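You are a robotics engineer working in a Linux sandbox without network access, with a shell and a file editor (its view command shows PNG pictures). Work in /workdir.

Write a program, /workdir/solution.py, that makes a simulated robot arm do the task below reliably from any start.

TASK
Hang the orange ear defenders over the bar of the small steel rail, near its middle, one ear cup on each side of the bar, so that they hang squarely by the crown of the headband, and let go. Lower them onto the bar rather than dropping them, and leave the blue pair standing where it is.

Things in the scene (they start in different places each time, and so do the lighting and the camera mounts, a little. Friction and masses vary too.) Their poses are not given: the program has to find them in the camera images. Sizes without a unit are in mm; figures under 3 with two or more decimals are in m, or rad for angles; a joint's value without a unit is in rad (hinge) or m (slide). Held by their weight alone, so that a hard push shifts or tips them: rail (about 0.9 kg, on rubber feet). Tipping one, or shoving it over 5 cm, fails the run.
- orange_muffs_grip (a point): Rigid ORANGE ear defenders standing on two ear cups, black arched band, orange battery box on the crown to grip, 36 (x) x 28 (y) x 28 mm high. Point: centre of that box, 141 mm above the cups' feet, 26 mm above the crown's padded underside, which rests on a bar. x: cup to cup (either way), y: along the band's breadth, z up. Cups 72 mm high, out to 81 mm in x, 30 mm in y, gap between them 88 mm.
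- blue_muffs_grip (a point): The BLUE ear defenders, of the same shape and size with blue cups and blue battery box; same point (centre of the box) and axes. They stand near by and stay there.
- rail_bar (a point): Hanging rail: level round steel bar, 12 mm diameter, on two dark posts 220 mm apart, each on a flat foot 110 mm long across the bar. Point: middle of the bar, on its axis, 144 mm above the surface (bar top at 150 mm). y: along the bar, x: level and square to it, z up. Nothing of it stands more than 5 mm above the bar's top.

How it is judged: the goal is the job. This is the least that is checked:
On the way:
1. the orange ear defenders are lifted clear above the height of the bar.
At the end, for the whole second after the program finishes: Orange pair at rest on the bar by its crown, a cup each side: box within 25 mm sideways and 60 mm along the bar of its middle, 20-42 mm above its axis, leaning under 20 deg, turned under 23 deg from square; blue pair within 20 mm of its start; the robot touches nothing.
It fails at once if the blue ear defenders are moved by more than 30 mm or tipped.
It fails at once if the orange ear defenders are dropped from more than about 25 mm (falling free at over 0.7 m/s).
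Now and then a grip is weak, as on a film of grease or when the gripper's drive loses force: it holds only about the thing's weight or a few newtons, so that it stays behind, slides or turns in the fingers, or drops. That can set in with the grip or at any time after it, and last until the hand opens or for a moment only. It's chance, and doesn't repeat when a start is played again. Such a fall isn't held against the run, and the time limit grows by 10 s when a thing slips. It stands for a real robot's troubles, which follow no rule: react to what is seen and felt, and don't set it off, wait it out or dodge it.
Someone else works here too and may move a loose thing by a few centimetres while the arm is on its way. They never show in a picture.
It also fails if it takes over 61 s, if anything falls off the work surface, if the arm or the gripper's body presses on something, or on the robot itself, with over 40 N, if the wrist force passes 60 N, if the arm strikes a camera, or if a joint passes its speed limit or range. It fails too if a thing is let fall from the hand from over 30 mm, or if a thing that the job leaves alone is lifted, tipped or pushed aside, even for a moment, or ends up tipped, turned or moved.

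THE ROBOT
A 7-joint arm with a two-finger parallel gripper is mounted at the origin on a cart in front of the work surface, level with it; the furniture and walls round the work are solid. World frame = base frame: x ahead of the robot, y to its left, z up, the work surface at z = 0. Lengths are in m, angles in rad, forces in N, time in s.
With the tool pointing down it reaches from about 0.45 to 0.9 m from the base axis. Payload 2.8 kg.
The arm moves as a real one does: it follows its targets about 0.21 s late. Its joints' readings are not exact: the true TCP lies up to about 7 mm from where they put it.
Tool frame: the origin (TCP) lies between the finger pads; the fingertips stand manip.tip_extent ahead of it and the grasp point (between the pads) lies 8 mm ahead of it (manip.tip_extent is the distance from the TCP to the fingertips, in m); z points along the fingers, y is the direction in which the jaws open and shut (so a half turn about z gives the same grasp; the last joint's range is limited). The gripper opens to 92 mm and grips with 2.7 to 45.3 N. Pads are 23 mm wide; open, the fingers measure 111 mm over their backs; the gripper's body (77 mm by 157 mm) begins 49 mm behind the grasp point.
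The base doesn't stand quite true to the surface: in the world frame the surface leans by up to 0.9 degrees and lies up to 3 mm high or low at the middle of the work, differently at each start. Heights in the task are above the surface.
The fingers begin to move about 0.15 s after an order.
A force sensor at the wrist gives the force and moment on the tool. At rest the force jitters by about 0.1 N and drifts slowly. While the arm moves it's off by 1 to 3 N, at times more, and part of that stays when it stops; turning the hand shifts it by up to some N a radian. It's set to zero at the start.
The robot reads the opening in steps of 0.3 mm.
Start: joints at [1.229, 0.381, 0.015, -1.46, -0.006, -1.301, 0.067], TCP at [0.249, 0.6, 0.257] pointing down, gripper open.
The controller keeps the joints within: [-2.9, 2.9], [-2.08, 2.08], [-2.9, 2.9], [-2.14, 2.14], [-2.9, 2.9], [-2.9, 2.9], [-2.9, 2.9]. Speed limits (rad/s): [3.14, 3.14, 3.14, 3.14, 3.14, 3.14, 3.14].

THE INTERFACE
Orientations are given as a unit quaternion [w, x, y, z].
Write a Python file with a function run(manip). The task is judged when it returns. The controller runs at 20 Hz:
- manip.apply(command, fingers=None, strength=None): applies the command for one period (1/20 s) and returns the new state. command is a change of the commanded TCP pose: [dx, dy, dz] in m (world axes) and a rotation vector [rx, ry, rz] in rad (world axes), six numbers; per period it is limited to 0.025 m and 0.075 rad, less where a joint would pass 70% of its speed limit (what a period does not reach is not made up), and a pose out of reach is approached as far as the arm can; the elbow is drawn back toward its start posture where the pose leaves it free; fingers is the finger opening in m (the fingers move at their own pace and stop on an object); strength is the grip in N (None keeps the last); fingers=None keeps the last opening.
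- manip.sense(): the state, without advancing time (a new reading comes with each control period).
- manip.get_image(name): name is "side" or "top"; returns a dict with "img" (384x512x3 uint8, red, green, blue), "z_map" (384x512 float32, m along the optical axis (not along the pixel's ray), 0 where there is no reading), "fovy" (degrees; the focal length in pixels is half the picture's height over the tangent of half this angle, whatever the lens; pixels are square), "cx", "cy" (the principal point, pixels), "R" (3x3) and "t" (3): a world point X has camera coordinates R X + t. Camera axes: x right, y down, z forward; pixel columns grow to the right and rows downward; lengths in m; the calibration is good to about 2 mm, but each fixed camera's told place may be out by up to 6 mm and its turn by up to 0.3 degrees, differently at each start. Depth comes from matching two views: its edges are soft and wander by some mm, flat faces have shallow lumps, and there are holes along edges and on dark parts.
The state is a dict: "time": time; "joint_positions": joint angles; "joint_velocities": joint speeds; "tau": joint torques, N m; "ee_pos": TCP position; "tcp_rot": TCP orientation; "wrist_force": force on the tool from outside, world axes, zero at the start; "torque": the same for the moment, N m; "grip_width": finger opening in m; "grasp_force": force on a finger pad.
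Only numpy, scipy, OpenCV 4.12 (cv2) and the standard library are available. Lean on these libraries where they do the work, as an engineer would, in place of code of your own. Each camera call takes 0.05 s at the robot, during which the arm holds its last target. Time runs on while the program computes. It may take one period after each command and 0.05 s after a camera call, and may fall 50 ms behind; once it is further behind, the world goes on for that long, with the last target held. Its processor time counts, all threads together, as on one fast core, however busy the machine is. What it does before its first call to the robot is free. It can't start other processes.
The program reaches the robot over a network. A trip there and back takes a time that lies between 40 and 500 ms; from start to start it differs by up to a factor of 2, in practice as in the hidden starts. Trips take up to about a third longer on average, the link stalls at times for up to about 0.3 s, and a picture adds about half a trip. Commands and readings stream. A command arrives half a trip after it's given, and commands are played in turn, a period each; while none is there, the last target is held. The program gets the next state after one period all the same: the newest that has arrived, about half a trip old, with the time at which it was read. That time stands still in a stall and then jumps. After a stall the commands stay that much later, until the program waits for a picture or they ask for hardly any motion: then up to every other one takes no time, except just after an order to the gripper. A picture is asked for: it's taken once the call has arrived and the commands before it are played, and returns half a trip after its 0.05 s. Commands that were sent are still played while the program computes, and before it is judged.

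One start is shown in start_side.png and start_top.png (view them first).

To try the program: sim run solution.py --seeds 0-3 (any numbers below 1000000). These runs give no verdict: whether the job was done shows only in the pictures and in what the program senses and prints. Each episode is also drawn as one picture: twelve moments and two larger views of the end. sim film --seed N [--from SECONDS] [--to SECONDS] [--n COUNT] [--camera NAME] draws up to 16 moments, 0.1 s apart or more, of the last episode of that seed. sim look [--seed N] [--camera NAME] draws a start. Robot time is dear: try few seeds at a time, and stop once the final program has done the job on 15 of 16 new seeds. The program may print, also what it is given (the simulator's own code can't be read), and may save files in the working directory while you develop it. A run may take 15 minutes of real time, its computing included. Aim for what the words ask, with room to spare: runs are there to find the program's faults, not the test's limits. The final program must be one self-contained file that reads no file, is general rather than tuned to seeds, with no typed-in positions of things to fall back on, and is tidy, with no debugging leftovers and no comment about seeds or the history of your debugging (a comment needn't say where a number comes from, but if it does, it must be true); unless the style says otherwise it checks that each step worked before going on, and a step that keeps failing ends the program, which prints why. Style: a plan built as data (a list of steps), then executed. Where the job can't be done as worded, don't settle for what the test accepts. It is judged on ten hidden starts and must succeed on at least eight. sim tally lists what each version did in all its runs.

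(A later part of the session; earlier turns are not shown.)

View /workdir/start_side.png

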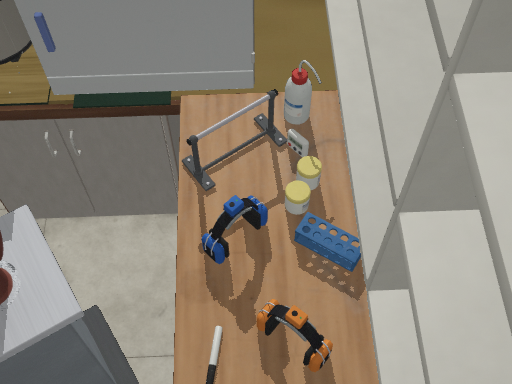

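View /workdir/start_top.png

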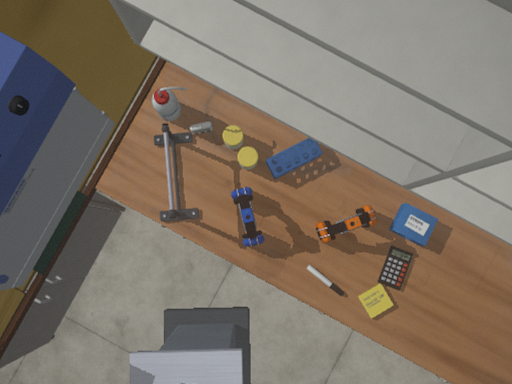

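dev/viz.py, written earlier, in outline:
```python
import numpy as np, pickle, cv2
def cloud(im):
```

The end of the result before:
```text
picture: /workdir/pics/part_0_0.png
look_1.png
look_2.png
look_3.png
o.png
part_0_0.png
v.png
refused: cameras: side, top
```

```bash
cd /workdir; python3 dev/viz2.py
```

View /workdir/pics/o.png

View /workdir/pics/s.png

View /workdir/pics/part_0_0.png

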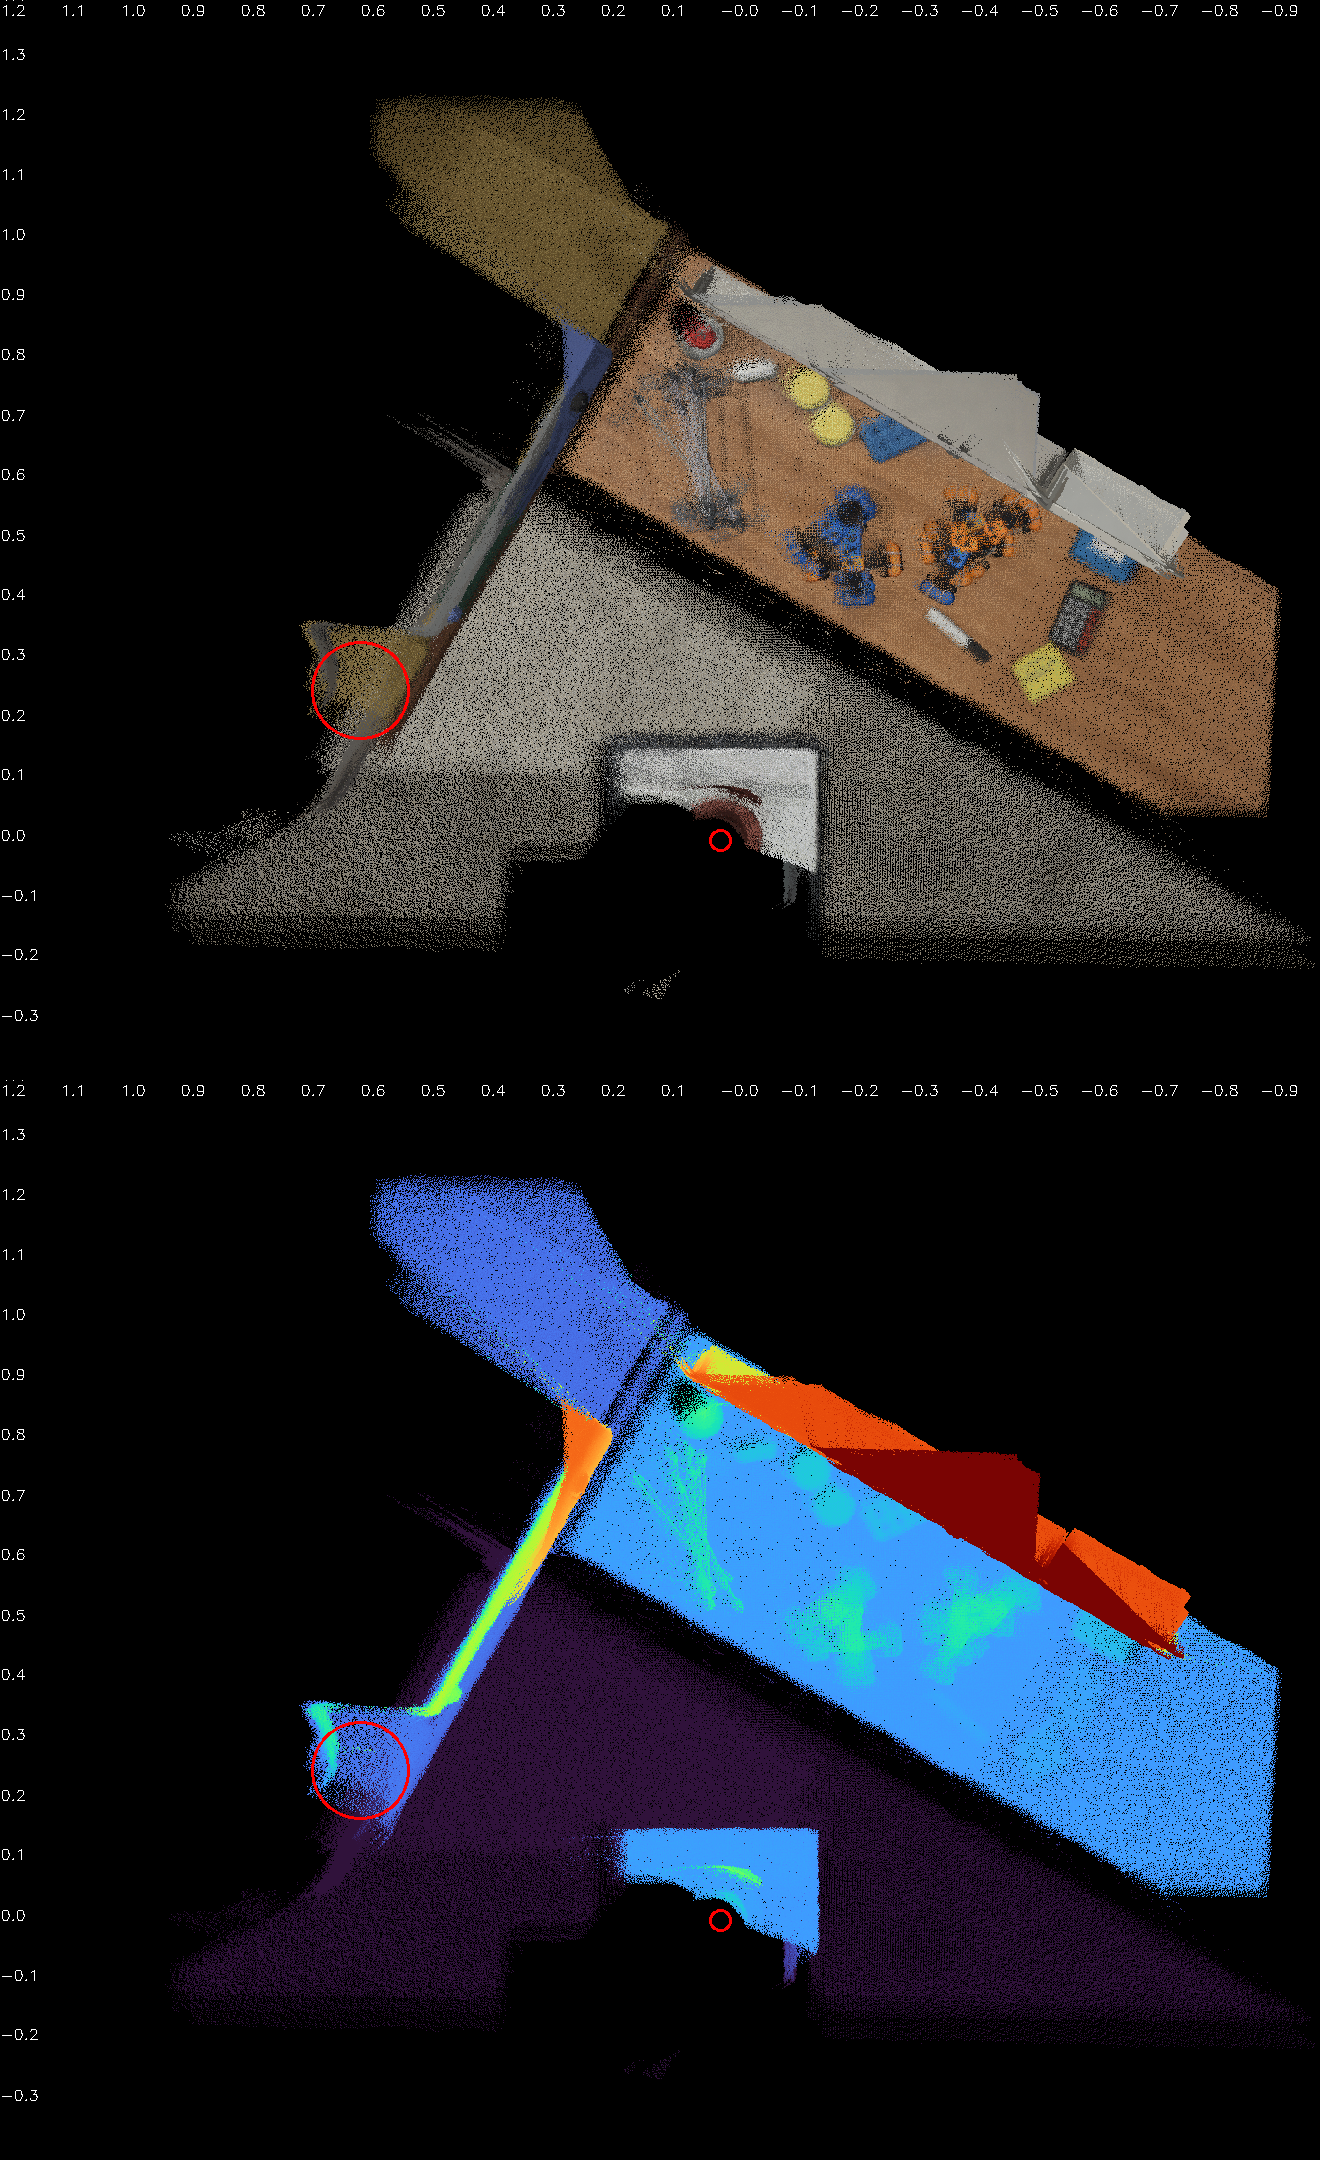

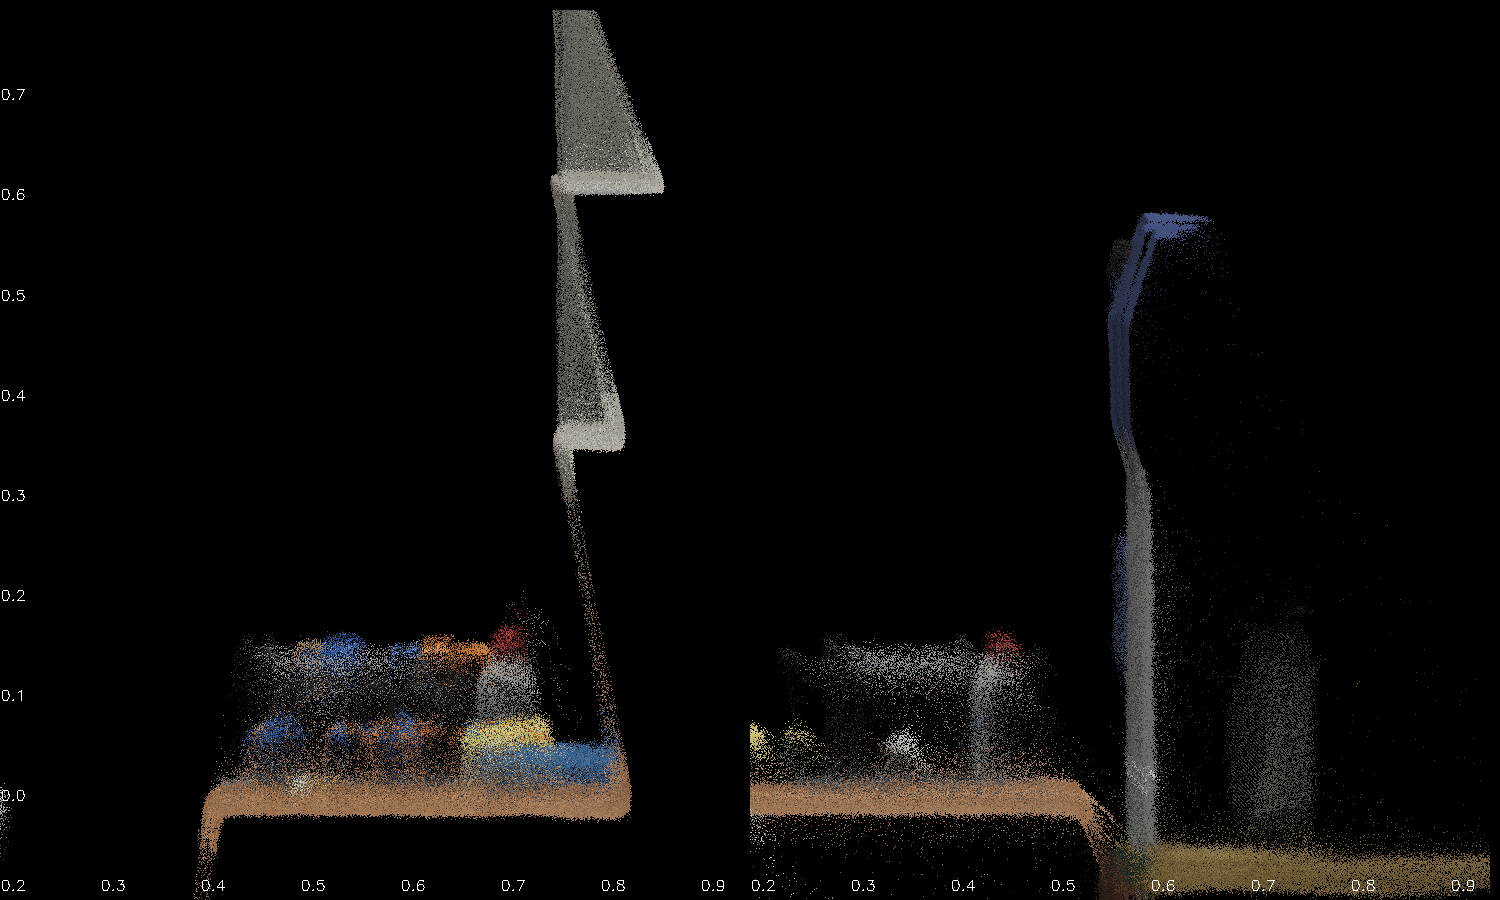

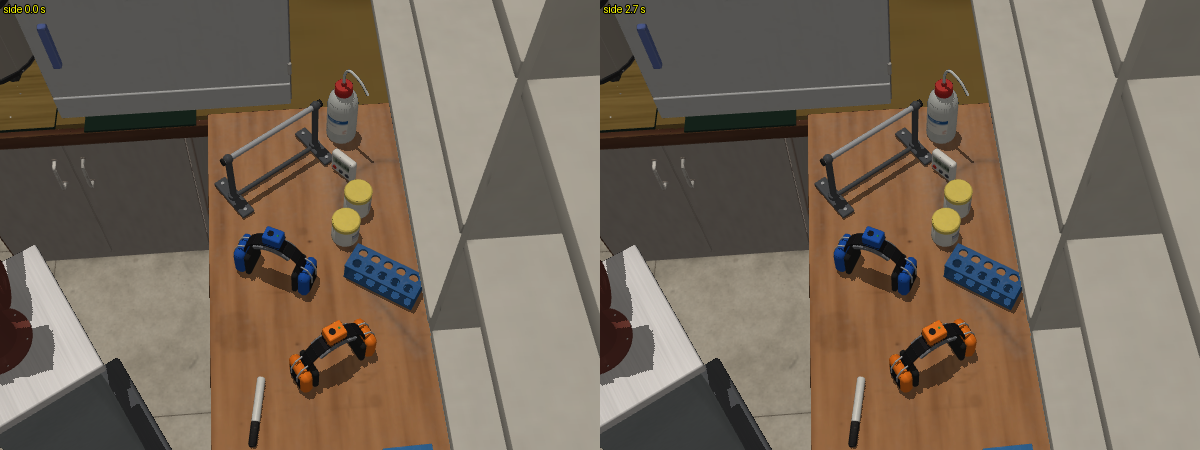

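```bash
cd /workdir; cat > dev/explore.py <<'E'
import numpy as np, pickle
from scipy.spatial.transform import Rotation as Ro
def run(manip):
    s=manip.sense(); log=[]; ims=[]
    P=np.array(s['ee_pos']); R=Ro.from_quat(s['tcp_rot'],scalar_first=True)
    def down(yaw): return Ro.from_euler('z',yaw)*Ro.from_euler('x',np.pi)
    def go(f,T,fingers=None):
        nonlocal P,R
        n=int(T*20)
        for i in range(1,n+1):
            u=i/n; u=u*u*(3-2*u)
            p,r=f(u)
            s=manip.apply(np.r_[p-P,(r*R.inv()).as_rotvec()],fingers); P,R=p,r
            log.append((P,R.as_quat(),s))
    def line(p,r,T,fingers=None):
        p0,r0=P,R; w=(r*r0.inv()).as_rotvec(); p=np.array(p)
        go(lambda u:(p0+u*(p-p0),Ro.from_rotvec(u*w)*r0),T,fingers)
    def snap():
        line(P,R,.7)
        ims.append((manip.get_image('top'),manip.get_image('side'),manip.sense()))
    line([.137,.40,.30],down(1.2),1.6)
    a0=np.arctan2(.40,.137); r0=np.hypot(.4,.137)
    go(lambda u:(np.array([r0*np.cos(a0+u*(-.3-a0)),r0*np.sin(a0+u*(-.3-a0)),.3]),down(1.2+u*(-1.5))),2.8)
    line([.5,-.2,.26],down(-.3),1); snap()
    line([.48,-.36,.24],down(1.0),1.8); snap()
    line([.62,.03,.33],down(0),2,.028); snap()
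    line([.52,-.1,.26],Ro.from_euler('x',.7)*down(0),1.5); snap()
    line([.52,-.1,.3],Ro.from_euler('y',-.7)*down(-.6),2.,.09); snap()
    pickle.dump((log,ims),open('/workdir/data/explore.pkl','wb'))
E
sim run dev/explore.py --seeds 0; ls pics
```

```text
seed 0: ran (21.15 s)
  peaks (forces smoothed over 0.04 s; joint_speed as a share of its limit): {'wrist_N': 0.91, 'joint_speed': 0.42}
seed 0 drawn, picture: /workdir/pics/film_7_0.png
1 run
film_7_0.png
look_1.png
look_2.png
look_3.png
o.png
part_0_0.png
s.png
v.png
```

View /workdir/pics/film_7_0.png

```bash
cd /workdir; cat > dev/v3.py <<'E'
import numpy as np, pickle, cv2
from viz import *
log,ims=pickle.load(open('data/explore.pkl','rb'))
cv2.imwrite('pics/v.png',np.vstack([np.hstack([a['img'],b['img']])[...,::-1] for a,b,s in ims]))
np.set_printoptions(precision=3,suppress=True,linewidth=200)
for i,(p,r,s) in enumerate(log):
    if i%6==0: print(i,'%.2f'%s['time'],p,s['ee_pos'],s['joint_positions'],s['wrist_force'],s['torque'],round(s['grip_width'],4))
E
python3 dev/v3.py
```

View /workdir/pics/v.png

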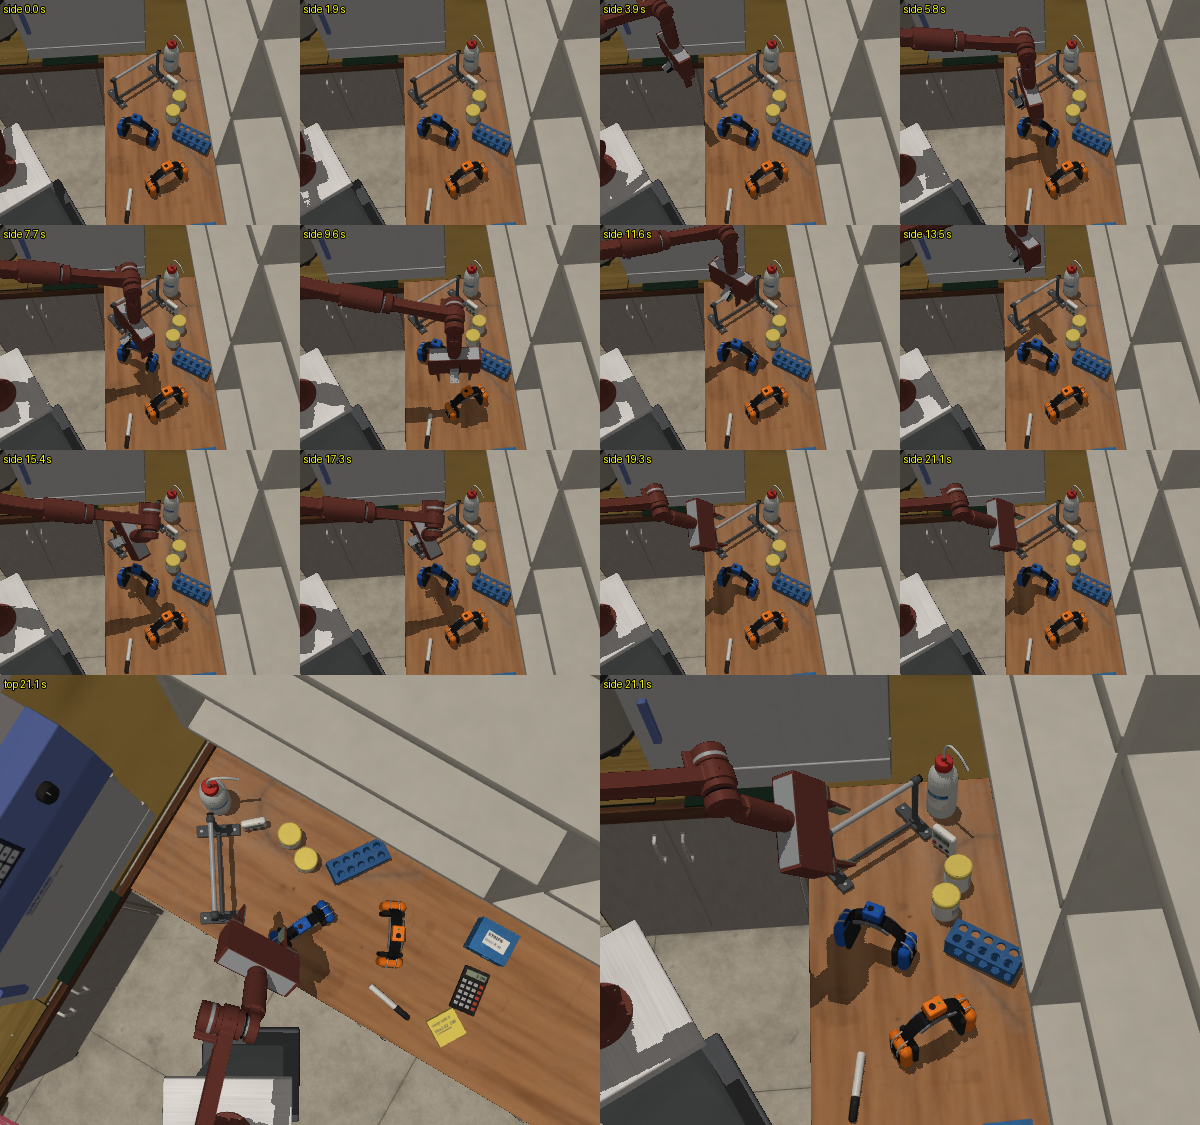

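```text
0 0.00 [0.246 0.602 0.257] [0.246 0.603 0.257] [ 1.231  0.381  0.018 -1.46  -0.003 -1.298  0.069] [0. 0. 0.] [-0.002 -0.002 -0.004] 0.0917
6 0.25 [0.233 0.578 0.262] [0.246 0.602 0.258] [ 1.231  0.38   0.018 -1.46  -0.003 -1.298  0.068] [-0.064 -0.114 -0.239] [ 0.008 -0.006 -0.002] 0.0917
12 0.56 [0.207 0.529 0.273] [0.242 0.586 0.261] [ 1.236  0.346  0.011 -1.499 -0.004 -1.295  0.068] [-0.43   0.877 -0.535] [ 0.021 -0.006 -0.004] 0.0917
18 0.84 [0.176 0.473 0.285] [0.223 0.55  0.269] [ 1.257  0.264 -0.002 -1.591 -0.001 -1.286  0.074] [-0.007 -0.213 -0.135] [ 0.02   0.002 -0.003] 0.0917
24 1.16 [0.15  0.425 0.295] [0.192 0.494 0.282] [ 1.295  0.134 -0.019 -1.722 -0.    -1.284  0.089] [ 0.299  0.187 -0.149] [ 0.003  0.004 -0.002] 0.0917
30 1.43 [0.137 0.401 0.3  ] [0.165 0.446 0.292] [ 1.331  0.019 -0.029 -1.824 -0.001 -1.297  0.11 ] [ 0.227 -0.781 -0.229] [-0.008  0.004 -0.   ] 0.0917
36 1.76 [0.151 0.395 0.3  ] [0.145 0.406 0.299] [ 1.364 -0.074 -0.036 -1.898 -0.005 -1.321  0.133] [-0.315  0.057 -0.483] [-0.007  0.023  0.013] 0.0917
42 2.05 [0.197 0.374 0.3  ] [0.145 0.398 0.3  ] [ 1.369 -0.092 -0.045 -1.912 -0.008 -1.32   0.139] [ 0.251  0.553 -0.288] [ 0.04   0.019 -0.001] 0.0917
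48 2.35 [0.262 0.331 0.3  ] [0.178 0.382 0.299] [ 1.333 -0.089 -0.092 -1.91  -0.012 -1.323  0.141] [-0.075  0.181 -0.272] [ 0.007  0.015 -0.007] 0.0917
54 2.66 [0.33  0.264 0.3  ] [0.24  0.348 0.3  ] [ 1.252 -0.077 -0.172 -1.896 -0.017 -1.324  0.144] [ 0.482  0.285 -0.032] [ 0.025  0.    -0.009] 0.0917
60 2.95 [0.384 0.176 0.3  ] [0.306 0.293 0.3  ] [ 1.146 -0.064 -0.265 -1.883 -0.021 -1.324  0.146] [1.355 0.155 0.455] [ 0.012 -0.031  0.005] 0.0917
66 3.26 [0.415 0.079 0.3  ] [0.369 0.208 0.3  ] [ 1.01  -0.051 -0.371 -1.869 -0.022 -1.324  0.147] [ 2.031 -0.194  0.234] [-0.01  -0.056 -0.01 ] 0.0917
72 3.55 [ 0.423 -0.012  0.3  ] [0.408 0.116 0.3  ] [ 0.869 -0.039 -0.46  -1.858 -0.022 -1.323  0.147] [ 2.217 -1.972 -1.044] [-0.036 -0.072 -0.018] 0.0917
78 3.86 [ 0.415 -0.081  0.3  ] [0.425 0.018 0.3  ] [ 0.713 -0.029 -0.535 -1.848 -0.021 -1.323  0.145] [ 2.104 -1.289 -0.207] [-0.058 -0.074 -0.009] 0.0917
84 4.15 [ 0.405 -0.12   0.3  ] [ 0.421 -0.059  0.3  ] [ 0.575 -0.023 -0.579 -1.843 -0.019 -1.322  0.142] [ 1.789 -2.698 -0.383] [-0.088 -0.062 -0.023] 0.0917
90 4.45 [ 0.41  -0.13   0.298] [ 0.41  -0.112  0.3  ] [ 0.461 -0.021 -0.59  -1.842 -0.018 -1.322  0.14 ] [ 1.957 -1.54  -0.656] [-0.096 -0.063 -0.018] 0.0917
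96 4.76 [ 0.445 -0.157  0.283] [ 0.408 -0.129  0.299] [ 0.384 -0.017 -0.559 -1.84  -0.014 -1.321  0.13 ] [ 1.246 -2.241 -0.11 ] [-0.08  -0.053 -0.027] 0.0917
102 5.04 [ 0.485 -0.188  0.266] [ 0.431 -0.143  0.291] [ 0.299  0.054 -0.528 -1.802  0.024 -1.299  0.061] [ 1.084 -2.472 -0.382] [-0.062 -0.056 -0.018] 0.0917
108 5.36 [ 0.5  -0.2   0.26] [ 0.474 -0.175  0.273] [ 0.172  0.178 -0.49  -1.722  0.083 -1.264 -0.04 ] [ 1.551 -1.89   0.396] [-0.087 -0.072 -0.023] 0.0917
114 5.65 [ 0.5  -0.2   0.26] [ 0.499 -0.197  0.262] [ 0.084  0.246 -0.446 -1.671  0.106 -1.252 -0.085] [ 1.334 -2.014  0.272] [-0.099 -0.078 -0.027] 0.0917
120 5.96 [ 0.5  -0.2   0.26] [ 0.503 -0.202  0.26 ] [ 0.042  0.25  -0.407 -1.666  0.099 -1.25  -0.083] [ 1.571 -1.847 -0.378] [-0.085 -0.066 -0.01 ] 0.0917
126 6.99 [ 0.499 -0.208  0.259] [ 0.503 -0.202  0.26 ] [-0.002  0.236 -0.353 -1.673  0.081 -1.249 -0.07 ] [ 1.816 -1.86   0.085] [-0.085 -0.061 -0.021] 0.0917
132 7.30 [ 0.496 -0.236  0.256] [ 0.502 -0.206  0.26 ] [-0.026  0.234 -0.334 -1.674  0.076 -1.248 -0.111] [ 1.617 -1.809 -0.156] [-0.072 -0.083 -0.017] 0.0917
138 7.60 [ 0.491 -0.273  0.251] [ 0.498 -0.226  0.257] [-0.096  0.236 -0.298 -1.674  0.069 -1.244 -0.308] [ 1.422 -1.24  -0.51 ] [-0.064 -0.066 -0.027] 0.0917
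144 7.90 [ 0.486 -0.312  0.246] [ 0.494 -0.26   0.253] [-0.196  0.251 -0.253 -1.661  0.062 -1.238 -0.638] [ 1.374 -0.044  0.605] [-0.046 -0.073 -0.016] 0.0917
150 8.20 [ 0.482 -0.344  0.242] [ 0.489 -0.299  0.248] [-0.306  0.274 -0.206 -1.639  0.055 -1.234 -1.015] [ 0.322 -0.09   0.209] [-0.02  -0.04  -0.006] 0.0917
156 8.50 [ 0.48 -0.36  0.24] [ 0.484 -0.334  0.244] [-0.402  0.298 -0.161 -1.614  0.047 -1.232 -1.349] [ 0.75  -0.055 -0.029] [-0.022 -0.021 -0.004] 0.0917
162 8.78 [ 0.48 -0.36  0.24] [ 0.481 -0.356  0.241] [-0.465  0.313 -0.129 -1.597  0.04  -1.231 -1.548] [ 1.464  0.068 -0.124] [-0.013 -0.029 -0.006] 0.0917
168 9.10 [ 0.48 -0.36  0.24] [ 0.482 -0.362  0.24 ] [-0.487  0.318 -0.112 -1.591  0.035 -1.231 -1.598] [ 0.04   0.044 -0.005] [-0.002 -0.012  0.002] 0.0917
174 10.10 [ 0.482 -0.354  0.241] [ 0.483 -0.362  0.24 ] [-0.5    0.318 -0.094 -1.591  0.029 -1.231 -1.597] [ 0.303 -0.194  0.154] [-0.005 -0.006 -0.007] 0.0917
180 10.43 [ 0.498 -0.31   0.252] [ 0.483 -0.361  0.241] [-0.499  0.314 -0.092 -1.593  0.027 -1.231 -1.581] [ 0.615 -0.216 -0.157] [-0.011 -0.023  0.002] 0.0758
186 10.73 [ 0.524 -0.237  0.268] [ 0.494 -0.33   0.249] [-0.45   0.29  -0.084 -1.607  0.022 -1.241 -1.439] [ 0.878 -1.217 -0.125] [-0.025 -0.01  -0.017] 0.0284
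192 11.03 [ 0.555 -0.15   0.288] [ 0.518 -0.266  0.264] [-0.346  0.255 -0.067 -1.618  0.014 -1.265 -1.152] [ 1.1   -1.482  0.411] [-0.028 -0.021 -0.009] 0.0281
198 11.32 [ 0.585 -0.067  0.308] [ 0.545 -0.187  0.279] [-0.225  0.233 -0.04  -1.61   0.005 -1.3   -0.804] [ 0.191 -1.731  0.118] [-0.034 -0.061 -0.005] 0.0281
204 11.62 [ 0.609 -0.002  0.323] [ 0.576 -0.101  0.301] [-0.096  0.233 -0.006 -1.564 -0.003 -1.346 -0.422] [ 0.621 -1.698  0.276] [-0.034 -0.058 -0.01 ] 0.0281
210 11.92 [0.62  0.029 0.33 ] [ 0.602 -0.028  0.318] [ 0.006  0.257  0.022 -1.496 -0.01  -1.39  -0.107] [ 2.589 -1.473  0.802] [-0.036 -0.064 -0.019] 0.0281
216 12.20 [0.62 0.03 0.33] [0.617 0.015 0.328] [ 0.064  0.281  0.036 -1.444 -0.014 -1.418  0.073] [ 1.834 -1.657  0.803] [-0.022 -0.07  -0.018] 0.0281
222 12.53 [0.62 0.03 0.33] [0.622 0.028 0.33 ] [ 0.082  0.292  0.038 -1.425 -0.014 -1.427  0.121] [ 1.611 -0.964  0.188] [-0.056 -0.069 -0.015] 0.0281
228 13.53 [0.617 0.026 0.328] [0.623 0.028 0.33 ] [ 0.088  0.295  0.032 -1.421 -0.013 -1.428  0.122] [ 1.703 -1.712  0.189] [-0.059 -0.078 -0.02 ] 0.0281
234 13.83 [0.598 0.002 0.315] [0.623 0.028 0.33 ] [ 0.084  0.295  0.03  -1.422 -0.002 -1.426  0.113] [ 1.359 -1.429  0.275] [-0.04  -0.089 -0.021] 0.0281
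240 14.12 [ 0.57  -0.035  0.295] [0.61  0.011 0.32 ] [ 0.029  0.275  0.019 -1.463  0.088 -1.405  0.03 ] [ 1.967 -1.331  0.611] [-0.105 -0.077 -0.027] 0.0281
246 14.41 [ 0.542 -0.072  0.275] [ 0.586 -0.021  0.303] [-0.086  0.256 -0.002 -1.528  0.26  -1.395 -0.143] [ 2.44  -1.698  0.123] [-0.198 -0.074 -0.036] 0.0281
252 14.73 [ 0.523 -0.096  0.262] [ 0.555 -0.062  0.283] [-0.241  0.265 -0.023 -1.588  0.456 -1.44  -0.365] [ 1.348 -1.831  0.522] [-0.314 -0.064 -0.054] 0.0281
258 15.03 [ 0.52 -0.1   0.26] [ 0.532 -0.095  0.267] [-0.367  0.299 -0.029 -1.62   0.577 -1.506 -0.517] [ 1.272 -2.087  0.154] [-0.408 -0.034 -0.041] 0.0281
264 15.31 [ 0.52 -0.1   0.26] [ 0.524 -0.103  0.261] [-0.418  0.316 -0.017 -1.631  0.617 -1.535 -0.564] [ 1.287 -1.461  0.07 ] [-0.413 -0.041 -0.043] 0.0281
270 16.37 [ 0.52 -0.1   0.26] [ 0.523 -0.102  0.26 ] [-0.45   0.314  0.02  -1.638  0.615 -1.535 -0.562] [ 1.55  -1.473  0.437] [-0.409 -0.045 -0.049] 0.0281
276 16.68 [ 0.52  -0.1    0.263] [ 0.523 -0.102  0.26 ] [-0.45   0.314  0.021 -1.638  0.615 -1.534 -0.562] [ 1.541 -1.293  0.432] [-0.411 -0.053 -0.054] 0.0281
282 16.97 [ 0.52 -0.1   0.27] [ 0.523 -0.102  0.261] [-0.453  0.295  0.023 -1.655  0.616 -1.505 -0.55 ] [ 1.267 -1.943  0.12 ] [-0.418 -0.026 -0.046] 0.0768
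288 17.26 [ 0.52  -0.1    0.279] [ 0.523 -0.102  0.266] [-0.445  0.229  0.014 -1.712  0.624 -1.401 -0.51 ] [ 1.556 -1.797  0.441] [-0.388  0.022 -0.043] 0.0899
294 17.57 [ 0.52  -0.1    0.287] [ 0.523 -0.102  0.275] [-0.411  0.117 -0.005 -1.808  0.625 -1.215 -0.425] [ 1.149 -1.3   -0.105] [-0.325  0.113 -0.059] 0.0899
300 17.85 [ 0.52  -0.1    0.295] [ 0.522 -0.101  0.282] [-0.365  0.009 -0.011 -1.904  0.593 -1.02  -0.306] [ 1.856 -1.582  0.21 ] [-0.256  0.187 -0.065] 0.0899
306 18.17 [ 0.52  -0.1    0.299] [ 0.52  -0.105  0.291] [-0.312 -0.103  0.006 -2.011  0.494 -0.787 -0.107] [ 1.239 -2.568  0.491] [-0.177  0.254 -0.082] 0.0899
312 18.47 [ 0.52 -0.1   0.3 ] [ 0.52  -0.104  0.297] [-0.277 -0.173  0.045 -2.088  0.357 -0.622  0.114] [ 1.33  -2.35   0.539] [-0.092  0.285 -0.073] 0.0899
318 18.75 [ 0.52 -0.1   0.3 ] [ 0.521 -0.103  0.3  ] [-0.236 -0.195  0.045 -2.118  0.26  -0.554  0.24 ] [ 1.04  -2.783  1.234] [-0.084  0.31  -0.08 ] 0.0899
```

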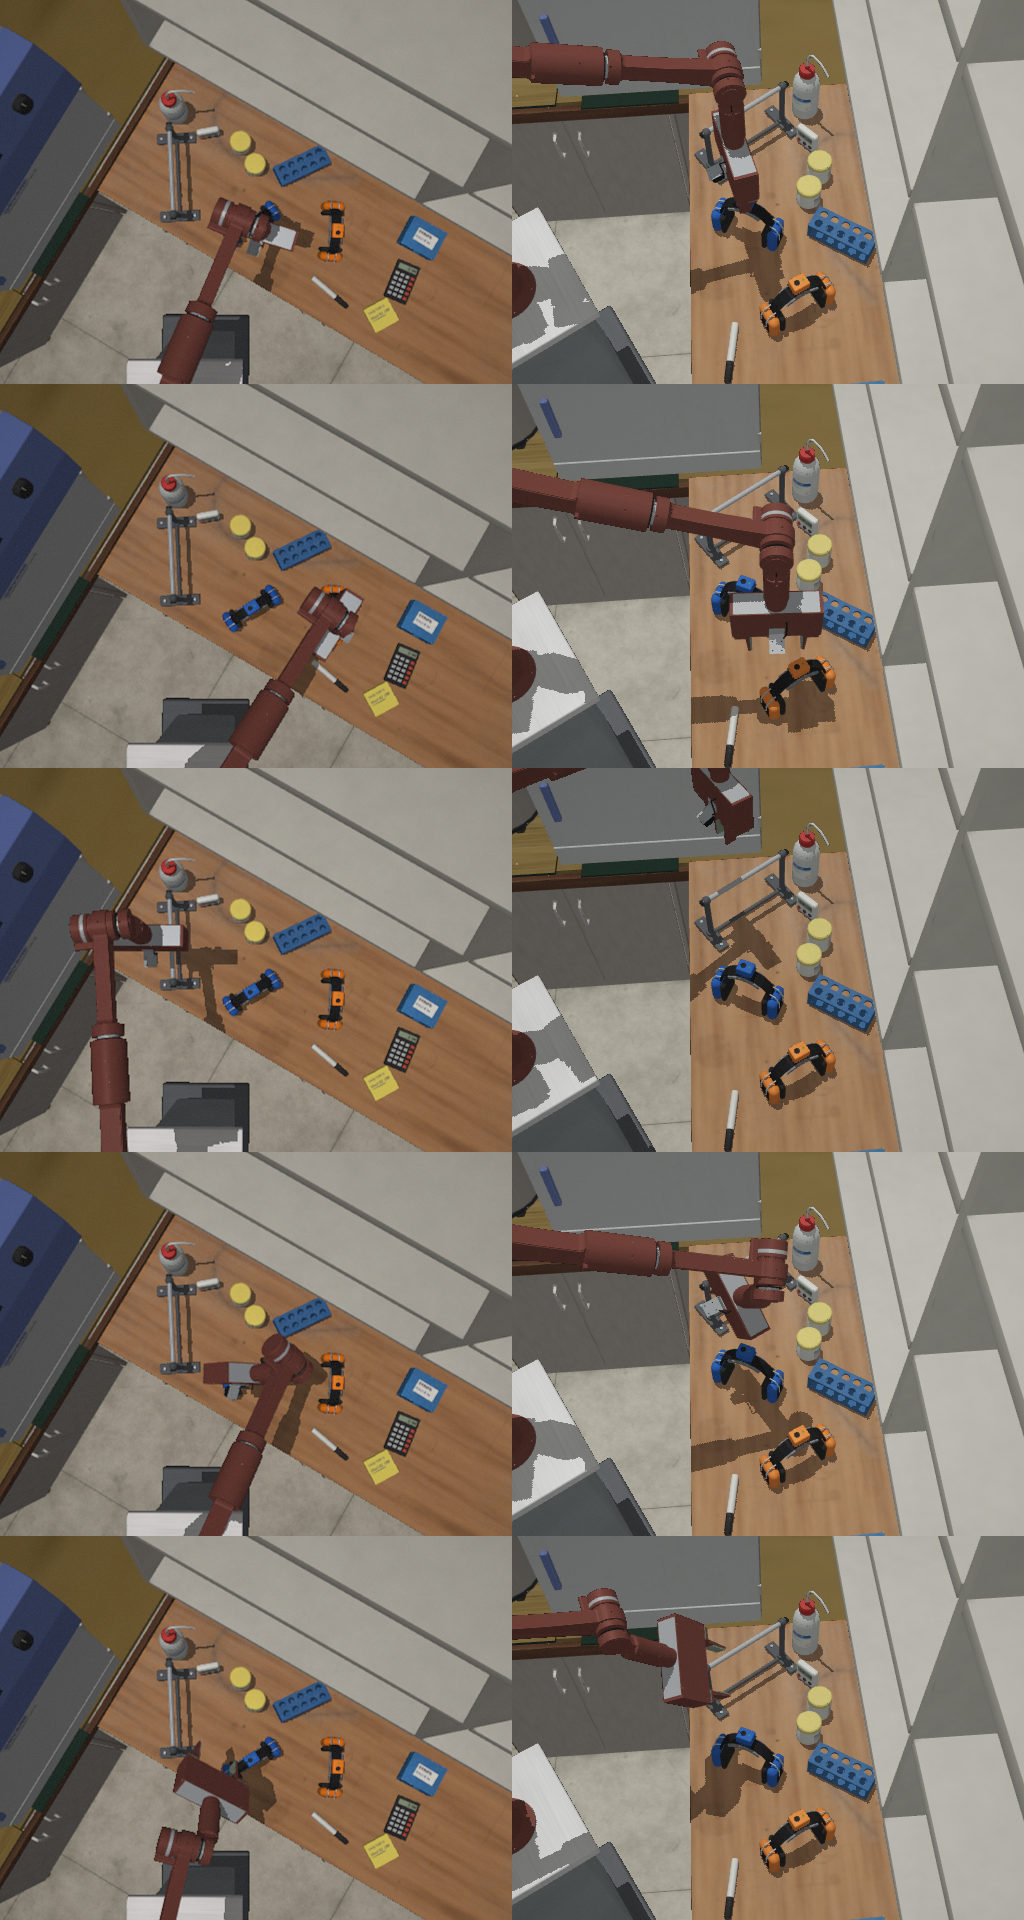

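```bash
cd /workdir; cat > dev/kin.py <<'E'
import numpy as np, pickle, cv2
from viz import *
from scipy.spatial.transform import Rotation as Ro
from scipy.optimize import least_squares
np.set_printoptions(precision=4,suppress=True,linewidth=200)
log,ims=pickle.load(open('data/explore.pkl','rb'))
Q=np.array([s['joint_positions'] for _,_,s in log]);P=np.array([s['ee_pos'] for _,_,s in log]);R=Ro.from_quat([s['tcp_rot'] for _,_,s in log],scalar_first=True)
import itertools
best=[]
for sg in itertools.product([1,-1],repeat=6):
    ax=[np.array(a)*g for a,g in zip([(0,0,1),(0,1,0),(0,0,1),(0,1,0),(0,0,1),(0,1,0),(0,0,1)],(1,)+sg)]
    r=Ro.identity(len(Q)); rs=[]
    for j in range(7): r=r*Ro.from_rotvec(Q[:,j:j+1]*ax[j]); rs.append(r)
    e=r.inv()*R; m=e.mean(); best.append(((m.inv()*e).magnitude().max(),sg,m.as_rotvec(),rs))
best.sort(key=lambda a:a[0]); print(best[0][:3],best[1][:3])
rs=best[0][3]
A=np.concatenate([np.tile(np.eye(3),(len(Q),1,1))]+[rs[j].as_matrix() for j in range(7)],2).reshape(-1,24)
x=np.linalg.lstsq(A,P.ravel(),rcond=1e-6)[0]; print(x.reshape(-1,3),np.abs(A@x-P.ravel()).max())
# envelope in tool frame
out=np.zeros((1100,1600,3),np.uint8)
for k,(a,b,s) in enumerate(ims):
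    Rt=Ro.from_quat(s['tcp_rot'],scalar_first=True).as_matrix()
    for im in a,b:
        p,ok=cloud(im); ok&=p[...,2]>.2
        z=im['z_map']; ok&=(cv2.dilate(z,np.ones((3,3)))-cv2.erode(z,np.ones((3,3))))<.03
        l=(p[ok]-s['ee_pos'])@Rt; c=im['img'][ok][:,::-1]
        m=(np.abs(l[:,:2]).max(1)<.13)&(l[:,2]>-.31)&(l[:,2]<.04); l=l[m];c=np.clip(c[m]*1.5,0,255)
        for o,i in (400,0),(1200,1):
            u=(l[:,i]*3000+o).astype(int);v=(l[:,2]*3000+950).astype(int)
            for du in 0,1:
              for dv in 0,1: out[v+dv,u+du]=c
for z in np.arange(-.3,.04,.05): cv2.putText(out,'%.2f'%z,(0,int(z*3000+950)),0,.5,(255,255,255))
for o in 400,1200:
  for z in np.arange(-.1,.11,.05): cv2.putText(out,'|%.2f'%z,(int(z*3000+o),1090),0,.5,(255,255,255))
cv2.imwrite('pics/s.png',out)
E
python3 dev/kin.py
```

View /workdir/pics/s.png

```text
(np.float64(6.106674114536304e-16), (1, 1, -1, 1, -1, 1), array([0.    , 0.    , 3.1416])) (np.float64(0.6029086742123777), (-1, 1, -1, 1, -1, 1), array([-0.3728, -0.1842, -3.0705]))
[[ 0.      0.      0.1053]
 [ 0.      0.0335  0.1053]
 [-0.      0.0335  0.2438]
 [ 0.     -0.0339  0.2438]
 [ 0.     -0.0339  0.2419]
 [-0.     -0.02    0.2419]
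 [-0.     -0.02    0.1382]
 [ 0.      0.      0.1382]] 7.771561172376096e-16
```

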